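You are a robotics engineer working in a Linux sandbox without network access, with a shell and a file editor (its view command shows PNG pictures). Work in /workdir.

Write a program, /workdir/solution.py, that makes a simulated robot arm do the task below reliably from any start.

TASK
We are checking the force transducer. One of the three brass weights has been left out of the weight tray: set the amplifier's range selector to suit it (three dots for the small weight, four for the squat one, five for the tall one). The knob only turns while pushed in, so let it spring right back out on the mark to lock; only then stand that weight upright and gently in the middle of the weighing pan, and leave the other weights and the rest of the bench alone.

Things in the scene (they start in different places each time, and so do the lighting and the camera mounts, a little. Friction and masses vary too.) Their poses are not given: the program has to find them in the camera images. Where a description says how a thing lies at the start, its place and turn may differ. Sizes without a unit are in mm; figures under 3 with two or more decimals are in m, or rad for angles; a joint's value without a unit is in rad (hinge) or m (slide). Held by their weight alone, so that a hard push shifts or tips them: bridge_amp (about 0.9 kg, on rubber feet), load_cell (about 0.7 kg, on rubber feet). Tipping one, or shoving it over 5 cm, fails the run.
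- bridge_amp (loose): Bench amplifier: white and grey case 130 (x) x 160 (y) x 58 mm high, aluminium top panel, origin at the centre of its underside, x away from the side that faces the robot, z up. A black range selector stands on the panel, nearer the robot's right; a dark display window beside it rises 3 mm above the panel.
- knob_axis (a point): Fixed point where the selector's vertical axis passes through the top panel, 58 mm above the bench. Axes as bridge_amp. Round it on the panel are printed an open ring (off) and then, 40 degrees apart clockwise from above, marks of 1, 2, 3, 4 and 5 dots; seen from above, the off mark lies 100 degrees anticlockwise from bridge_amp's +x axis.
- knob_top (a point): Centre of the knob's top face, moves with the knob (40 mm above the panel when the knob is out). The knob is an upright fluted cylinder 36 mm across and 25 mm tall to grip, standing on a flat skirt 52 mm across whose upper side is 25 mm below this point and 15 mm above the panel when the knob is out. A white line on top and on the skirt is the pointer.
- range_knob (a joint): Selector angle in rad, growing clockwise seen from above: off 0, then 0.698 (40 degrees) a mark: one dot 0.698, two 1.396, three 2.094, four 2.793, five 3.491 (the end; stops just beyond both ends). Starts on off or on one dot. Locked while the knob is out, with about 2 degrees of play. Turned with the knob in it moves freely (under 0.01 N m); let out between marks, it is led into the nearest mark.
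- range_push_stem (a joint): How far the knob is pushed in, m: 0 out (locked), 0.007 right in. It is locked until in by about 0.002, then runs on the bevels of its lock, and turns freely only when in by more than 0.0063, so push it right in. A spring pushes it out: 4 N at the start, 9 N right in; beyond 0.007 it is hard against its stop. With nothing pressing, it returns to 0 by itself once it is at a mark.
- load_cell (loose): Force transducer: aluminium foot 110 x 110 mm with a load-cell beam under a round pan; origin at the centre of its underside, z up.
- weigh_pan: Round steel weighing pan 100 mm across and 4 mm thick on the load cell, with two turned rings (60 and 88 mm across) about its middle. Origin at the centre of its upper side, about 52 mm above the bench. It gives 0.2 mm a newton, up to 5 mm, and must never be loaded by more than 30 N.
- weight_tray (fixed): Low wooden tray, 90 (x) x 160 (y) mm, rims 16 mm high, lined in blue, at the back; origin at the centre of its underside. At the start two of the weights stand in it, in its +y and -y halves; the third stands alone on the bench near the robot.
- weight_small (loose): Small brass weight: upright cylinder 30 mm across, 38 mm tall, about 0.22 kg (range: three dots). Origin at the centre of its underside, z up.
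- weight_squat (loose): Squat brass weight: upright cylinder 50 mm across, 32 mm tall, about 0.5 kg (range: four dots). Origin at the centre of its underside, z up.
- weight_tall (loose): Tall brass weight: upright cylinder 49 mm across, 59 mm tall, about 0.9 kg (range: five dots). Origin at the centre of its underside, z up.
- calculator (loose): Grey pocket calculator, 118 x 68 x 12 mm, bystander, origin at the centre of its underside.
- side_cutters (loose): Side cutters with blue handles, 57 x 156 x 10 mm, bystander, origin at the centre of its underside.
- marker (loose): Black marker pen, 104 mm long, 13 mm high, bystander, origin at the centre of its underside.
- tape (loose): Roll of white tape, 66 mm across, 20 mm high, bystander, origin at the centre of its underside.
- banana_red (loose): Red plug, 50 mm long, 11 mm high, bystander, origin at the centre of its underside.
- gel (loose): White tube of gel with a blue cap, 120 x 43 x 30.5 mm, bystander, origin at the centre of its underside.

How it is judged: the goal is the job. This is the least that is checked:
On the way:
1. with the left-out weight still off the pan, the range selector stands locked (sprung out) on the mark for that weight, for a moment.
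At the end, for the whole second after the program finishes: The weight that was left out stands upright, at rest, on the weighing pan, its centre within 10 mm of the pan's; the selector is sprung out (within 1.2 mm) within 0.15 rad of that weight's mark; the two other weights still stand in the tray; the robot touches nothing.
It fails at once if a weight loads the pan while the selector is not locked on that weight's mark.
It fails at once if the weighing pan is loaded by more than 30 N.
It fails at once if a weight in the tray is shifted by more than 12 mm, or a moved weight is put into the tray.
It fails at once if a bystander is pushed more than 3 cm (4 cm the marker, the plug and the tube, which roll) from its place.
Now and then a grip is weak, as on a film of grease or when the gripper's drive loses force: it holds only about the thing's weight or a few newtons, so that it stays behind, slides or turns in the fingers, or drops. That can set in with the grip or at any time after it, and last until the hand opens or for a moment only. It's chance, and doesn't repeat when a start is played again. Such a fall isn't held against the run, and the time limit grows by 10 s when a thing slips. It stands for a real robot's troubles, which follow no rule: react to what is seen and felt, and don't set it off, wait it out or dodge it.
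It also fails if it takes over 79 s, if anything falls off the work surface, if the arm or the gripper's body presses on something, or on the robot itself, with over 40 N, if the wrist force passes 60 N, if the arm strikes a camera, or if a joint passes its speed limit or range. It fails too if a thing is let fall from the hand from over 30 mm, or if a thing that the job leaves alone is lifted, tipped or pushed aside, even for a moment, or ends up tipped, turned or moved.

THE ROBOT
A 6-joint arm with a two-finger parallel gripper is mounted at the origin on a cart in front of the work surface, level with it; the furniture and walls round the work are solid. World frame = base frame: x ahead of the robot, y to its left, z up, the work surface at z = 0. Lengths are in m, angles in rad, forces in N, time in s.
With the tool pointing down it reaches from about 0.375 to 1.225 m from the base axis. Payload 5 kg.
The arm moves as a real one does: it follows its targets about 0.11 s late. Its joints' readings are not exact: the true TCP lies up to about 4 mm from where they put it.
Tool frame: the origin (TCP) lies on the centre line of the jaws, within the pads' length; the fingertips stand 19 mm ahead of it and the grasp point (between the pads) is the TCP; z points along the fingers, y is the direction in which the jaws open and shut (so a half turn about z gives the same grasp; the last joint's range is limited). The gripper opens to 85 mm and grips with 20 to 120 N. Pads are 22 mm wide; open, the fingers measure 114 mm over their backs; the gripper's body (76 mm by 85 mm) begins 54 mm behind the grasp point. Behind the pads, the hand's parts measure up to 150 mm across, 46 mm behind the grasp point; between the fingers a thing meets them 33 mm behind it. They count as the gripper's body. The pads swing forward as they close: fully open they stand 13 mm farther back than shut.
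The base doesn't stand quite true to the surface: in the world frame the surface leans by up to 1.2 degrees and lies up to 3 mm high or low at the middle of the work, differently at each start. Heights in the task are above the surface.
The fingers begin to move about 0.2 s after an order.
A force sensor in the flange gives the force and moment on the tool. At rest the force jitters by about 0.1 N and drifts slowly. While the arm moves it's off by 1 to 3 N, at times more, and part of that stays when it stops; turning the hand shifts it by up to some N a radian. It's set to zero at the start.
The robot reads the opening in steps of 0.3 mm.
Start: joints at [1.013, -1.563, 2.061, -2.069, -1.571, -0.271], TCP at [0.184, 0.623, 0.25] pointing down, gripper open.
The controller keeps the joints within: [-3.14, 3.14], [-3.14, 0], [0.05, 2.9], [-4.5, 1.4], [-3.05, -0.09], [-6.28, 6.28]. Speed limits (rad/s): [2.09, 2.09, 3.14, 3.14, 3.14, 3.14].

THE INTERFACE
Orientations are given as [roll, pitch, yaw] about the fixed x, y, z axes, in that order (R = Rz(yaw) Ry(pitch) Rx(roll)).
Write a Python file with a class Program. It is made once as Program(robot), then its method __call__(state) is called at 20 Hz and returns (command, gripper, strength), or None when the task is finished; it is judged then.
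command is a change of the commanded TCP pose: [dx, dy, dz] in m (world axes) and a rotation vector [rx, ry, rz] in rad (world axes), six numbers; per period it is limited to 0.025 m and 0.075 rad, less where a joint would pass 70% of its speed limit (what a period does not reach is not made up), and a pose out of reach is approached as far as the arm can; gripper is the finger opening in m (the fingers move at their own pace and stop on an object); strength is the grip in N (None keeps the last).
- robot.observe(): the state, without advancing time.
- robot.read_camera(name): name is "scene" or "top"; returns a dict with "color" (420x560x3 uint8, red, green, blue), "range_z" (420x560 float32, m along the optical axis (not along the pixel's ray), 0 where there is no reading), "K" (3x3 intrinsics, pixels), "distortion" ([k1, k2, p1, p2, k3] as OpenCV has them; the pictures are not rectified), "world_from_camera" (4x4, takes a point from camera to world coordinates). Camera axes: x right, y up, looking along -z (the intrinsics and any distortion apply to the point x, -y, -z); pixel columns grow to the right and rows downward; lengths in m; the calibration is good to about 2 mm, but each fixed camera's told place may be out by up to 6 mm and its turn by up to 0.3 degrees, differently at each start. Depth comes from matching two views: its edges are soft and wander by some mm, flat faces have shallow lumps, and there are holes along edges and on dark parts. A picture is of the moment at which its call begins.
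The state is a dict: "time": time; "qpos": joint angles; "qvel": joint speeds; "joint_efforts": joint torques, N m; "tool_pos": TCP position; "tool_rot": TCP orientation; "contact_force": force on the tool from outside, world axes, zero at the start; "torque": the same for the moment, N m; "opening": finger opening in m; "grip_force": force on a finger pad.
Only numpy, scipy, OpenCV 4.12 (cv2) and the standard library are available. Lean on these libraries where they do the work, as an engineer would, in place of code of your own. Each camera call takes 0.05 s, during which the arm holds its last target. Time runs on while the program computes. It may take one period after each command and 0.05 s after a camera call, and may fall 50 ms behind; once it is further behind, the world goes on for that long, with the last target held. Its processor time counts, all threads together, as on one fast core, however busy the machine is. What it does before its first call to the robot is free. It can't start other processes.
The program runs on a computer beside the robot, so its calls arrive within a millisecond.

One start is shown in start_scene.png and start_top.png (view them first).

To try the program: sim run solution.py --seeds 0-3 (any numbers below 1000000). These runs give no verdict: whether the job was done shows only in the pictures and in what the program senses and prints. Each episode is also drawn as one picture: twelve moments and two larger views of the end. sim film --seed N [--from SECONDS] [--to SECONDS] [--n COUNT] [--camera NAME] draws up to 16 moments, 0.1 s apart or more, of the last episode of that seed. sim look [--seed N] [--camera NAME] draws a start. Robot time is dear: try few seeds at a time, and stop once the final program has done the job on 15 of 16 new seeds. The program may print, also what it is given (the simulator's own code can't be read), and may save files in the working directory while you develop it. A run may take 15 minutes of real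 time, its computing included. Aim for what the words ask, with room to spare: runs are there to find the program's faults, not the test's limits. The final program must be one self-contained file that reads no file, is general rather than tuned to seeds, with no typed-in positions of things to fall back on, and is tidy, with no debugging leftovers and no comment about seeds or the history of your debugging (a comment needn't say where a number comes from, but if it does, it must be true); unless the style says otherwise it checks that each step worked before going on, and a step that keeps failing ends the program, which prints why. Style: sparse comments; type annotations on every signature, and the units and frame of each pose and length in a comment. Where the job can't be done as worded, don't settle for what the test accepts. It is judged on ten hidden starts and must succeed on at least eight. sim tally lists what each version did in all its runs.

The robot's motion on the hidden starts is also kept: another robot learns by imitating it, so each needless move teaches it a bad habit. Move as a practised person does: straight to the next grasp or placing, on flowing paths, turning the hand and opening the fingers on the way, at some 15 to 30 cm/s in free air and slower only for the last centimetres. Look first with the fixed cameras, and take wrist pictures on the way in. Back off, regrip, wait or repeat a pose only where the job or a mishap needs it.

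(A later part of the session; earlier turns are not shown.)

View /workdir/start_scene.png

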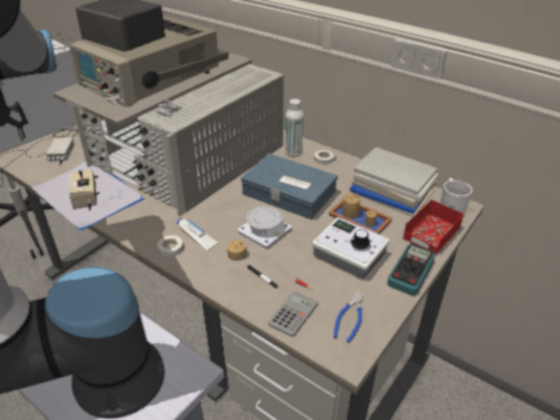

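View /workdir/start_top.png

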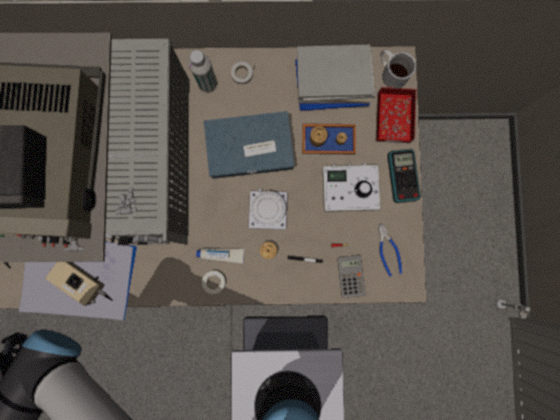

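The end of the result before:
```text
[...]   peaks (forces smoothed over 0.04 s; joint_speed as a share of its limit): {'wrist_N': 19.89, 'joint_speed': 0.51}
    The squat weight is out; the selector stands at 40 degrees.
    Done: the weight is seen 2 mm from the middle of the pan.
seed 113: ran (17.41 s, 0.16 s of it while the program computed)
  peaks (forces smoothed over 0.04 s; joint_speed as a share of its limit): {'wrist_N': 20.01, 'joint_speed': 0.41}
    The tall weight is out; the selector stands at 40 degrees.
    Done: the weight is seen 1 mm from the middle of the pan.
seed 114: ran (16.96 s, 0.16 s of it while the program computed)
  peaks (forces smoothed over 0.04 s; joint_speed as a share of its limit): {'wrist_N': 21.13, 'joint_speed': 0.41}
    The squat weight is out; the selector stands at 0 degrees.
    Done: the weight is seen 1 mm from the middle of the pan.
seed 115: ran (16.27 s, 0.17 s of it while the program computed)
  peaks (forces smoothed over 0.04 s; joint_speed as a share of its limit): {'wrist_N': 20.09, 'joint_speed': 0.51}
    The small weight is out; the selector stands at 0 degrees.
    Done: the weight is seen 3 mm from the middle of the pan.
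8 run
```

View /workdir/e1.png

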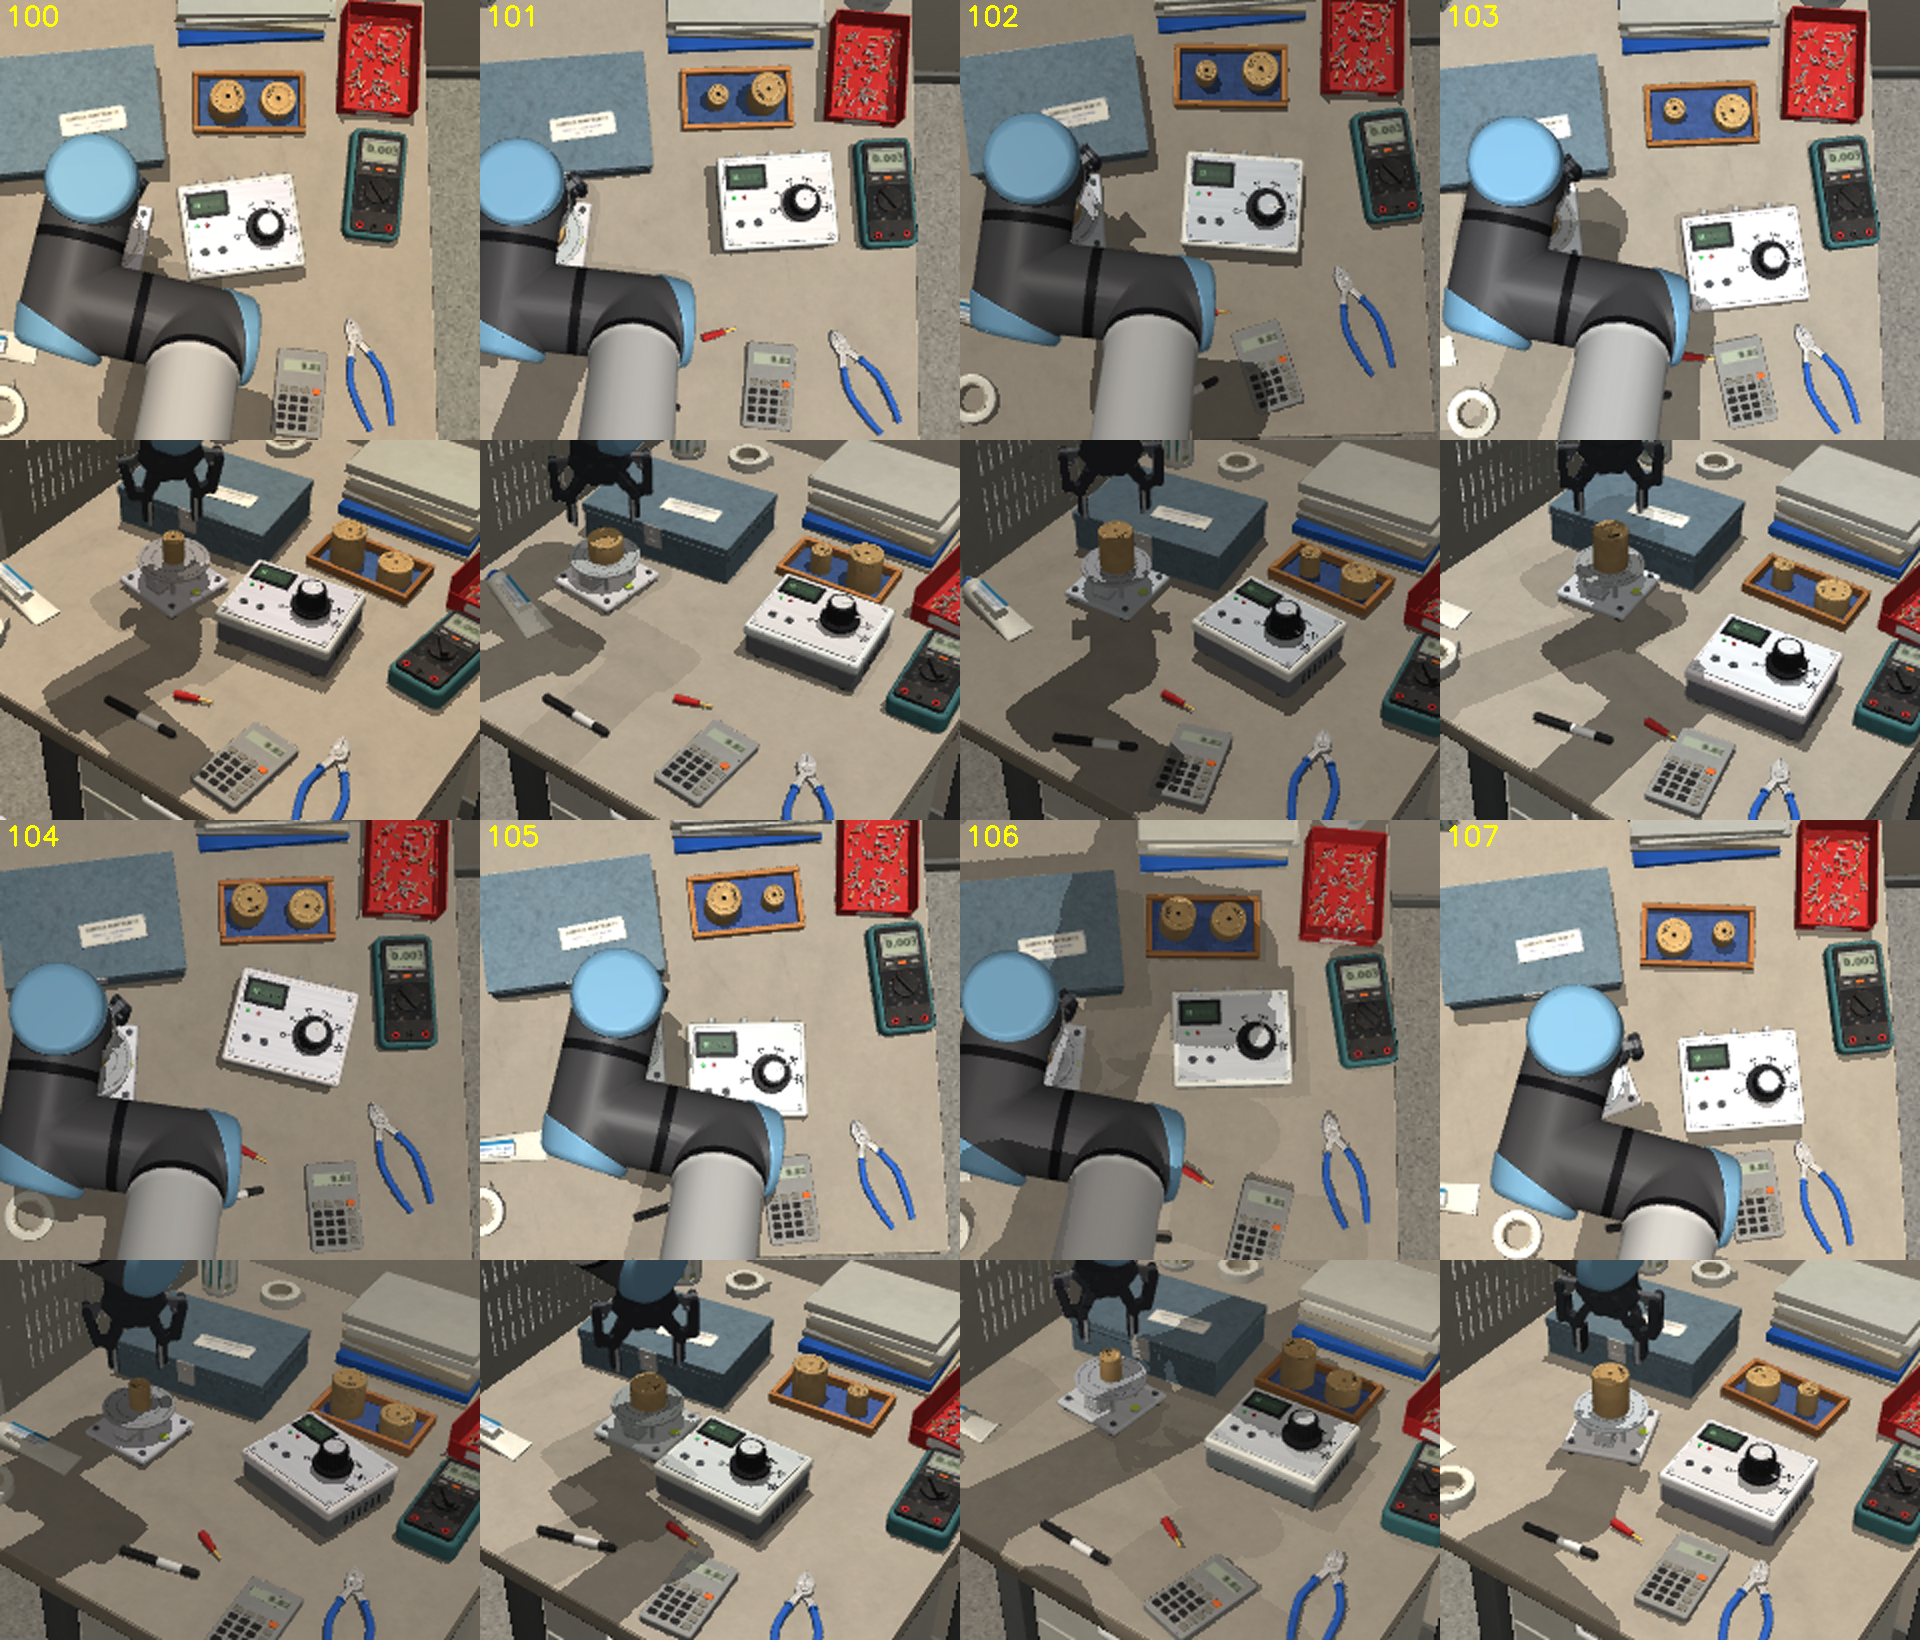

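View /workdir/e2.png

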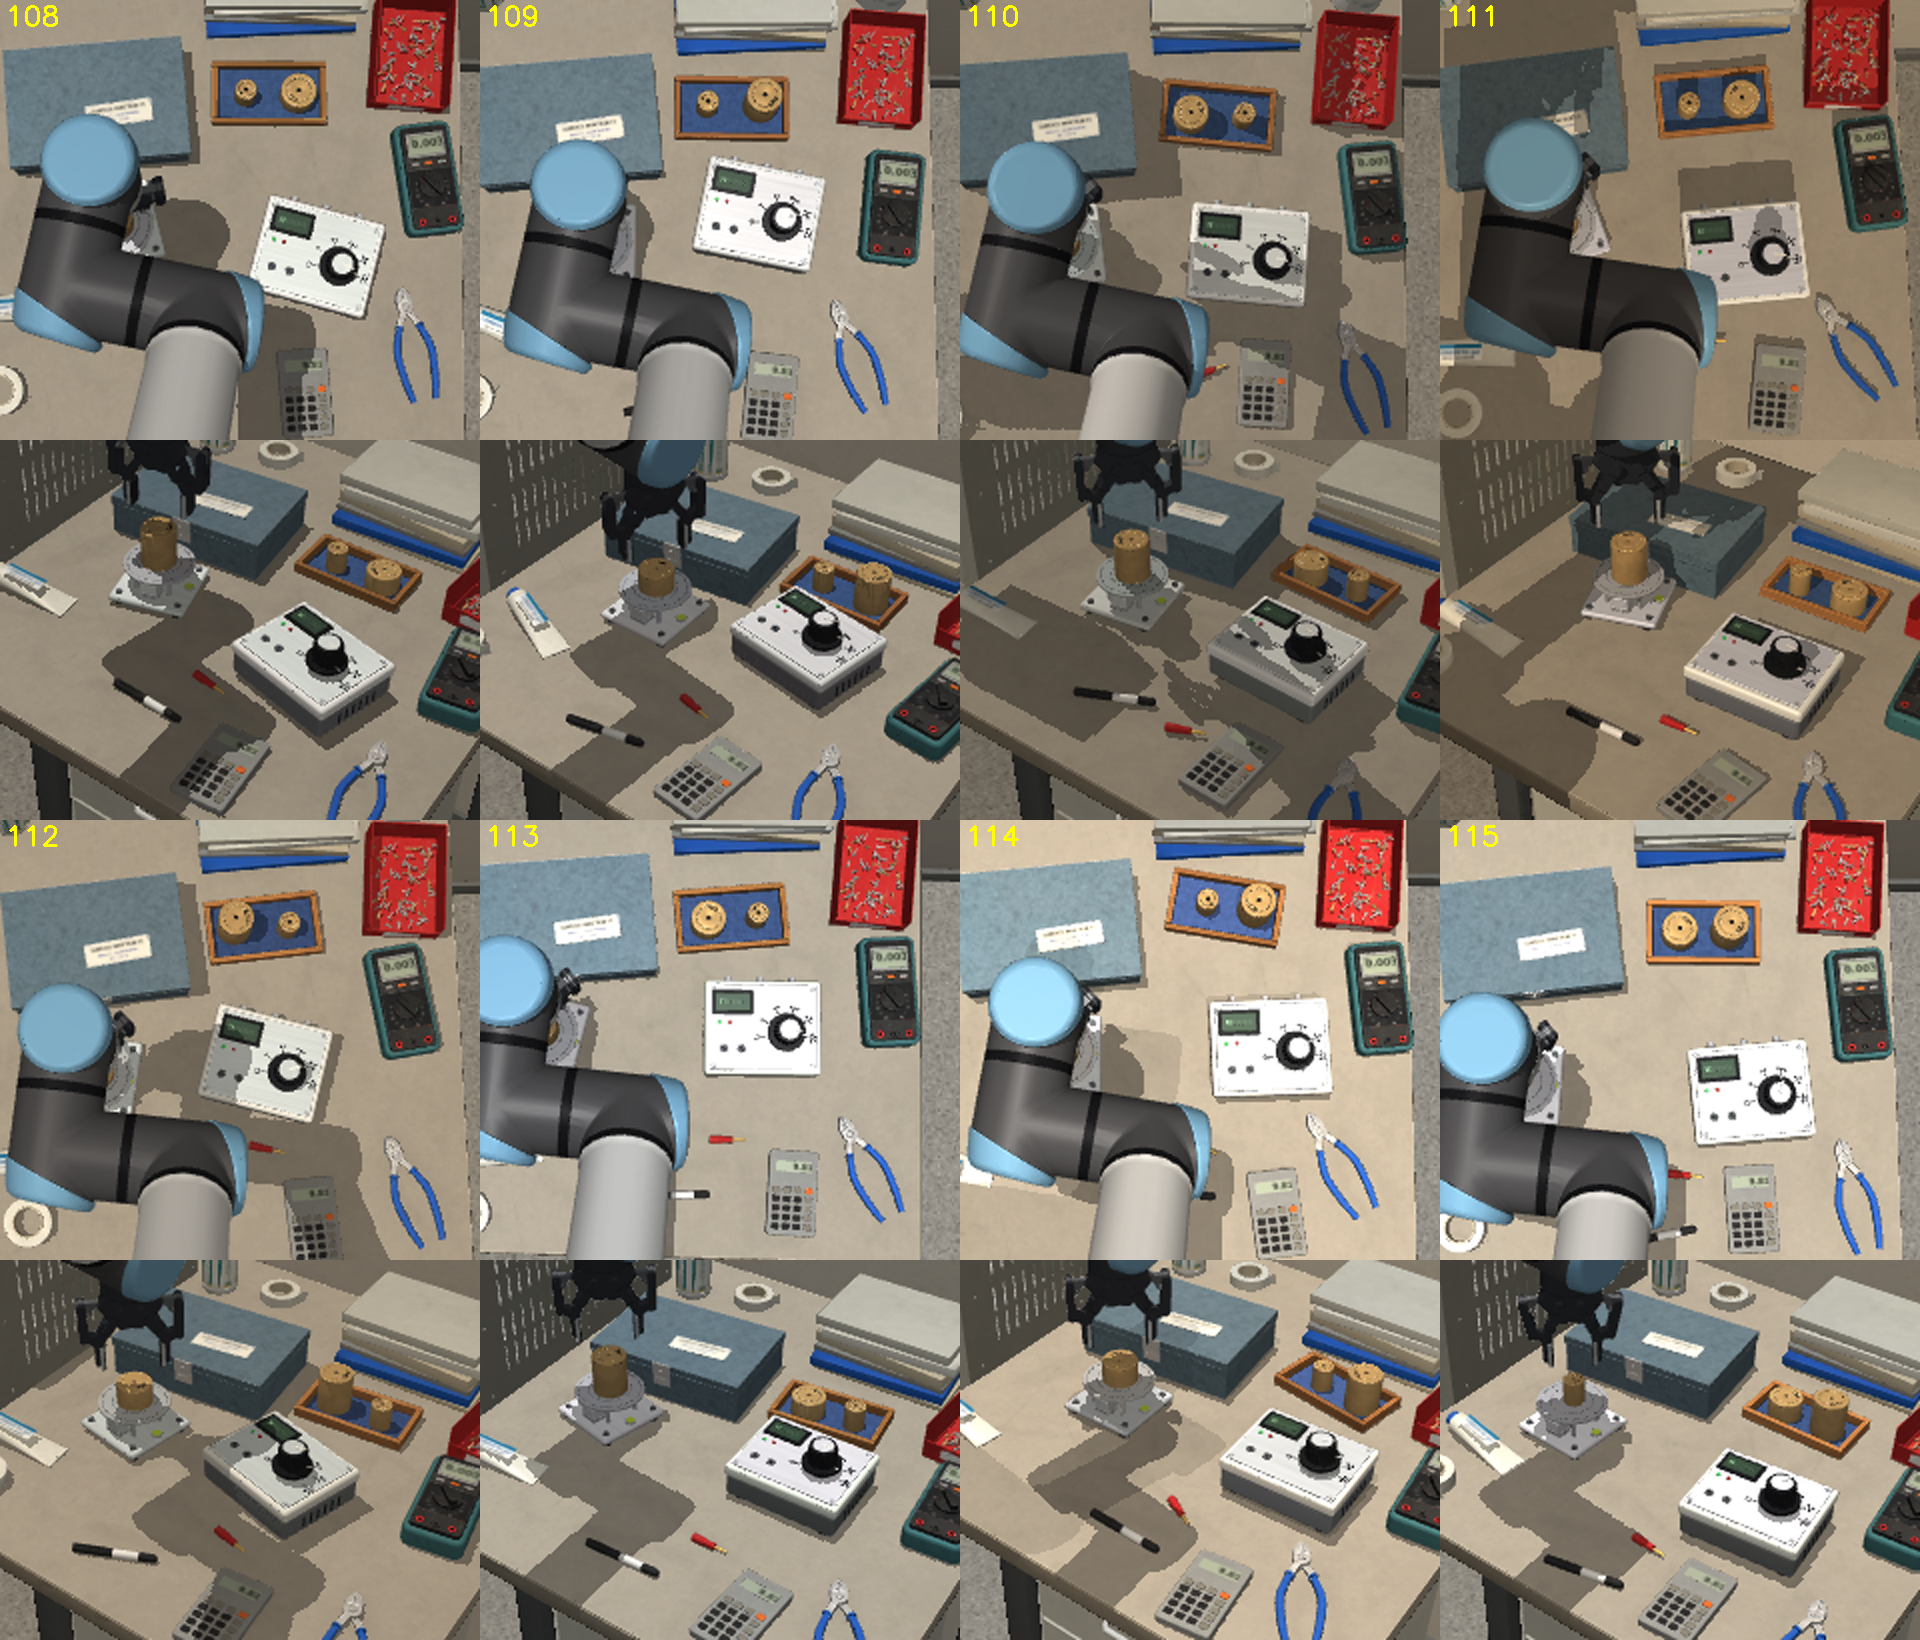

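```bash
cd /workdir; python3 - <<'E'
import cv2,numpy as np
P1=[(266,226),(801,201),(1266,207),(1769,259),(313,1035),(771,1072),(1256,1040),(1765,1082)]
P2=[(339,266),(782,220),(1273,260),(1768,257),(287,1072),(787,1030),(1295,1049),(1777,1095)]
lab='3 4 5 5 3 4 3 5 5 4 5 5 4 5 4 3'.split();ims=[]
for f,P in(('e1.png',P1),('e2.png',P2)):
    i=cv2.imread(f)
    for x,y in P:
        a=cv2.resize(i[y-36:y+36,x-36:x+36],None,fx=5,fy=5,interpolation=cv2.INTER_CUBIC);cv2.putText(a,f'{100+len(ims)}: want {lab[len(ims)]}',(5,350),0,.9,(0,0,255),2);ims.append(a)
cv2.imwrite('t.png',np.vstack([np.hstack(ims[i:i+4]) for i in range(0,16,4)]))
E
sim tally; rm -f dbg*.py part?.py probe?.py t[0-9]*.py tp.py tq.py v.py v2.py percep.py fr.py o1 o15 o26; ls
```

View /workdir/t.png

```text
versions 1-3: 33 runs
version 4, dbg.py: 2 runs, on seeds 15,26; peak wrist force 20 N, highest fall 0 mm, largest shift of a thing to be left alone 0 mm
version 5, dbg.py: 3 runs, on seeds 1,15,26; peak wrist force 3 N, highest fall 0 mm, largest shift of a thing to be left alone 0 mm
version 6, dbg.py: 3 runs, on seeds 5-7; peak wrist force 42 N, highest fall 0 mm, largest shift of a thing to be left alone 0 mm
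version 7, dbg.py: 8 runs, on seeds 8-15; peak wrist force 23 N, highest fall 0 mm, largest shift of a thing to be left alone 0 mm
version 8, dbg.py: 8 runs, on seeds 24-31; peak wrist force 25 N, highest fall 0 mm, largest shift of a thing to be left alone 0 mm
version 9, dbg_stay.py: 1 runs, on seeds 2; peak wrist force 23 N, highest fall 15 mm, largest shift of a thing to be left alone 0 mm
version 10, dbg_knob.py: 1 runs, on seeds 3; peak wrist force 24 N, highest fall 0 mm, largest shift of a thing to be left alone 0 mm
version 11, dbg_offcentre.py: 1 runs, on seeds 4; peak wrist force 18 N, highest fall 0 mm, largest shift of a thing to be left alone 0 mm
version 12, dbg_catch.py: 1 runs, on seeds 0; peak wrist force 18 N, highest fall 0 mm, largest shift of a thing to be left alone 0 mm
version 13, dbg_drop.py: 1 runs, on seeds 5; peak wrist force 26 N, highest fall 31 mm, largest shift of a thing to be left alone 0 mm
version 14, dbg_catch.py: 1 runs, on seeds 0; peak wrist force 22 N, highest fall 0 mm, largest shift of a thing to be left alone 0 mm
version 15, solution.py as it stands: 16 runs, on seeds 100-115; peak wrist force 26 N, highest fall 0 mm, largest shift of a thing to be left alone 0 mm
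audit.py
data
e1.png
e2.png
ends.py
f1.txt
f2.txt
fault.py
grab.py
h.png
lg.py
logger.py
out.txt
pics
s.png
solution.py
start_scene.png
start_top.png
t.png
```

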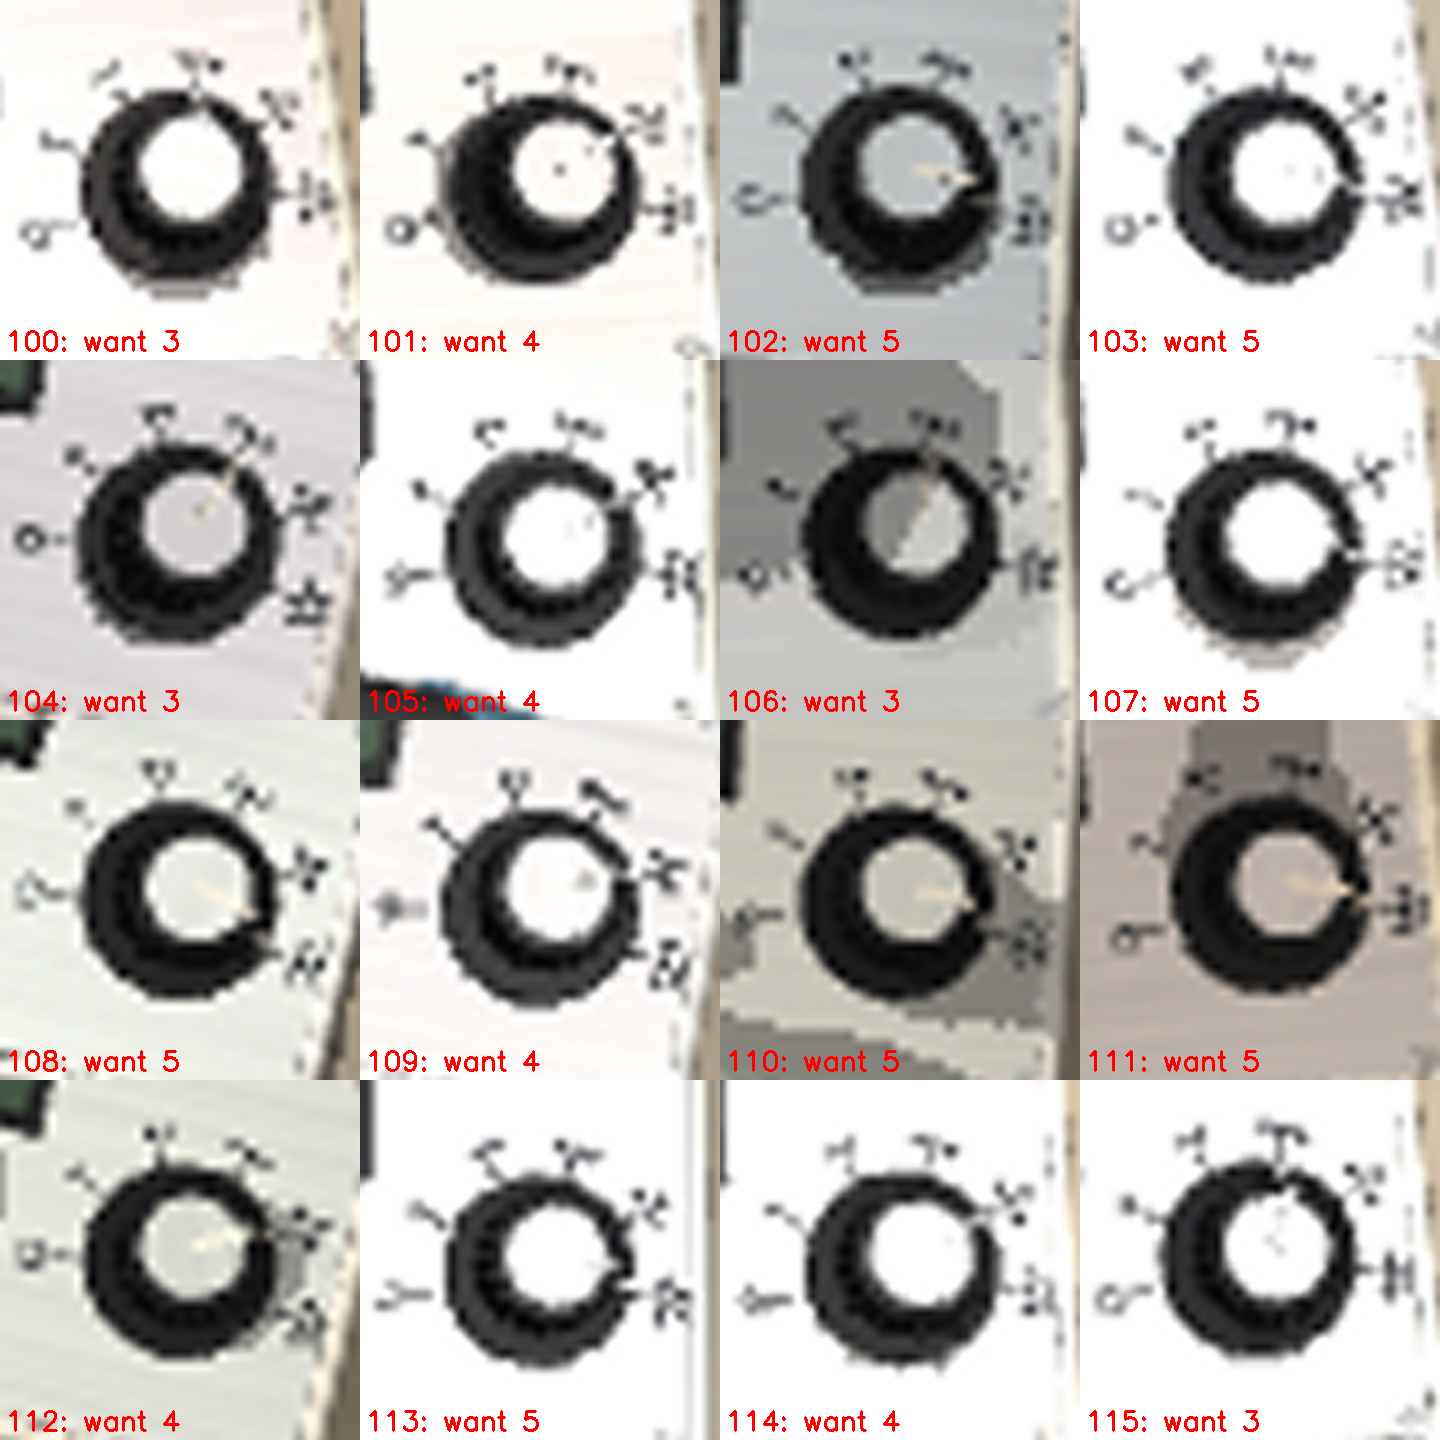

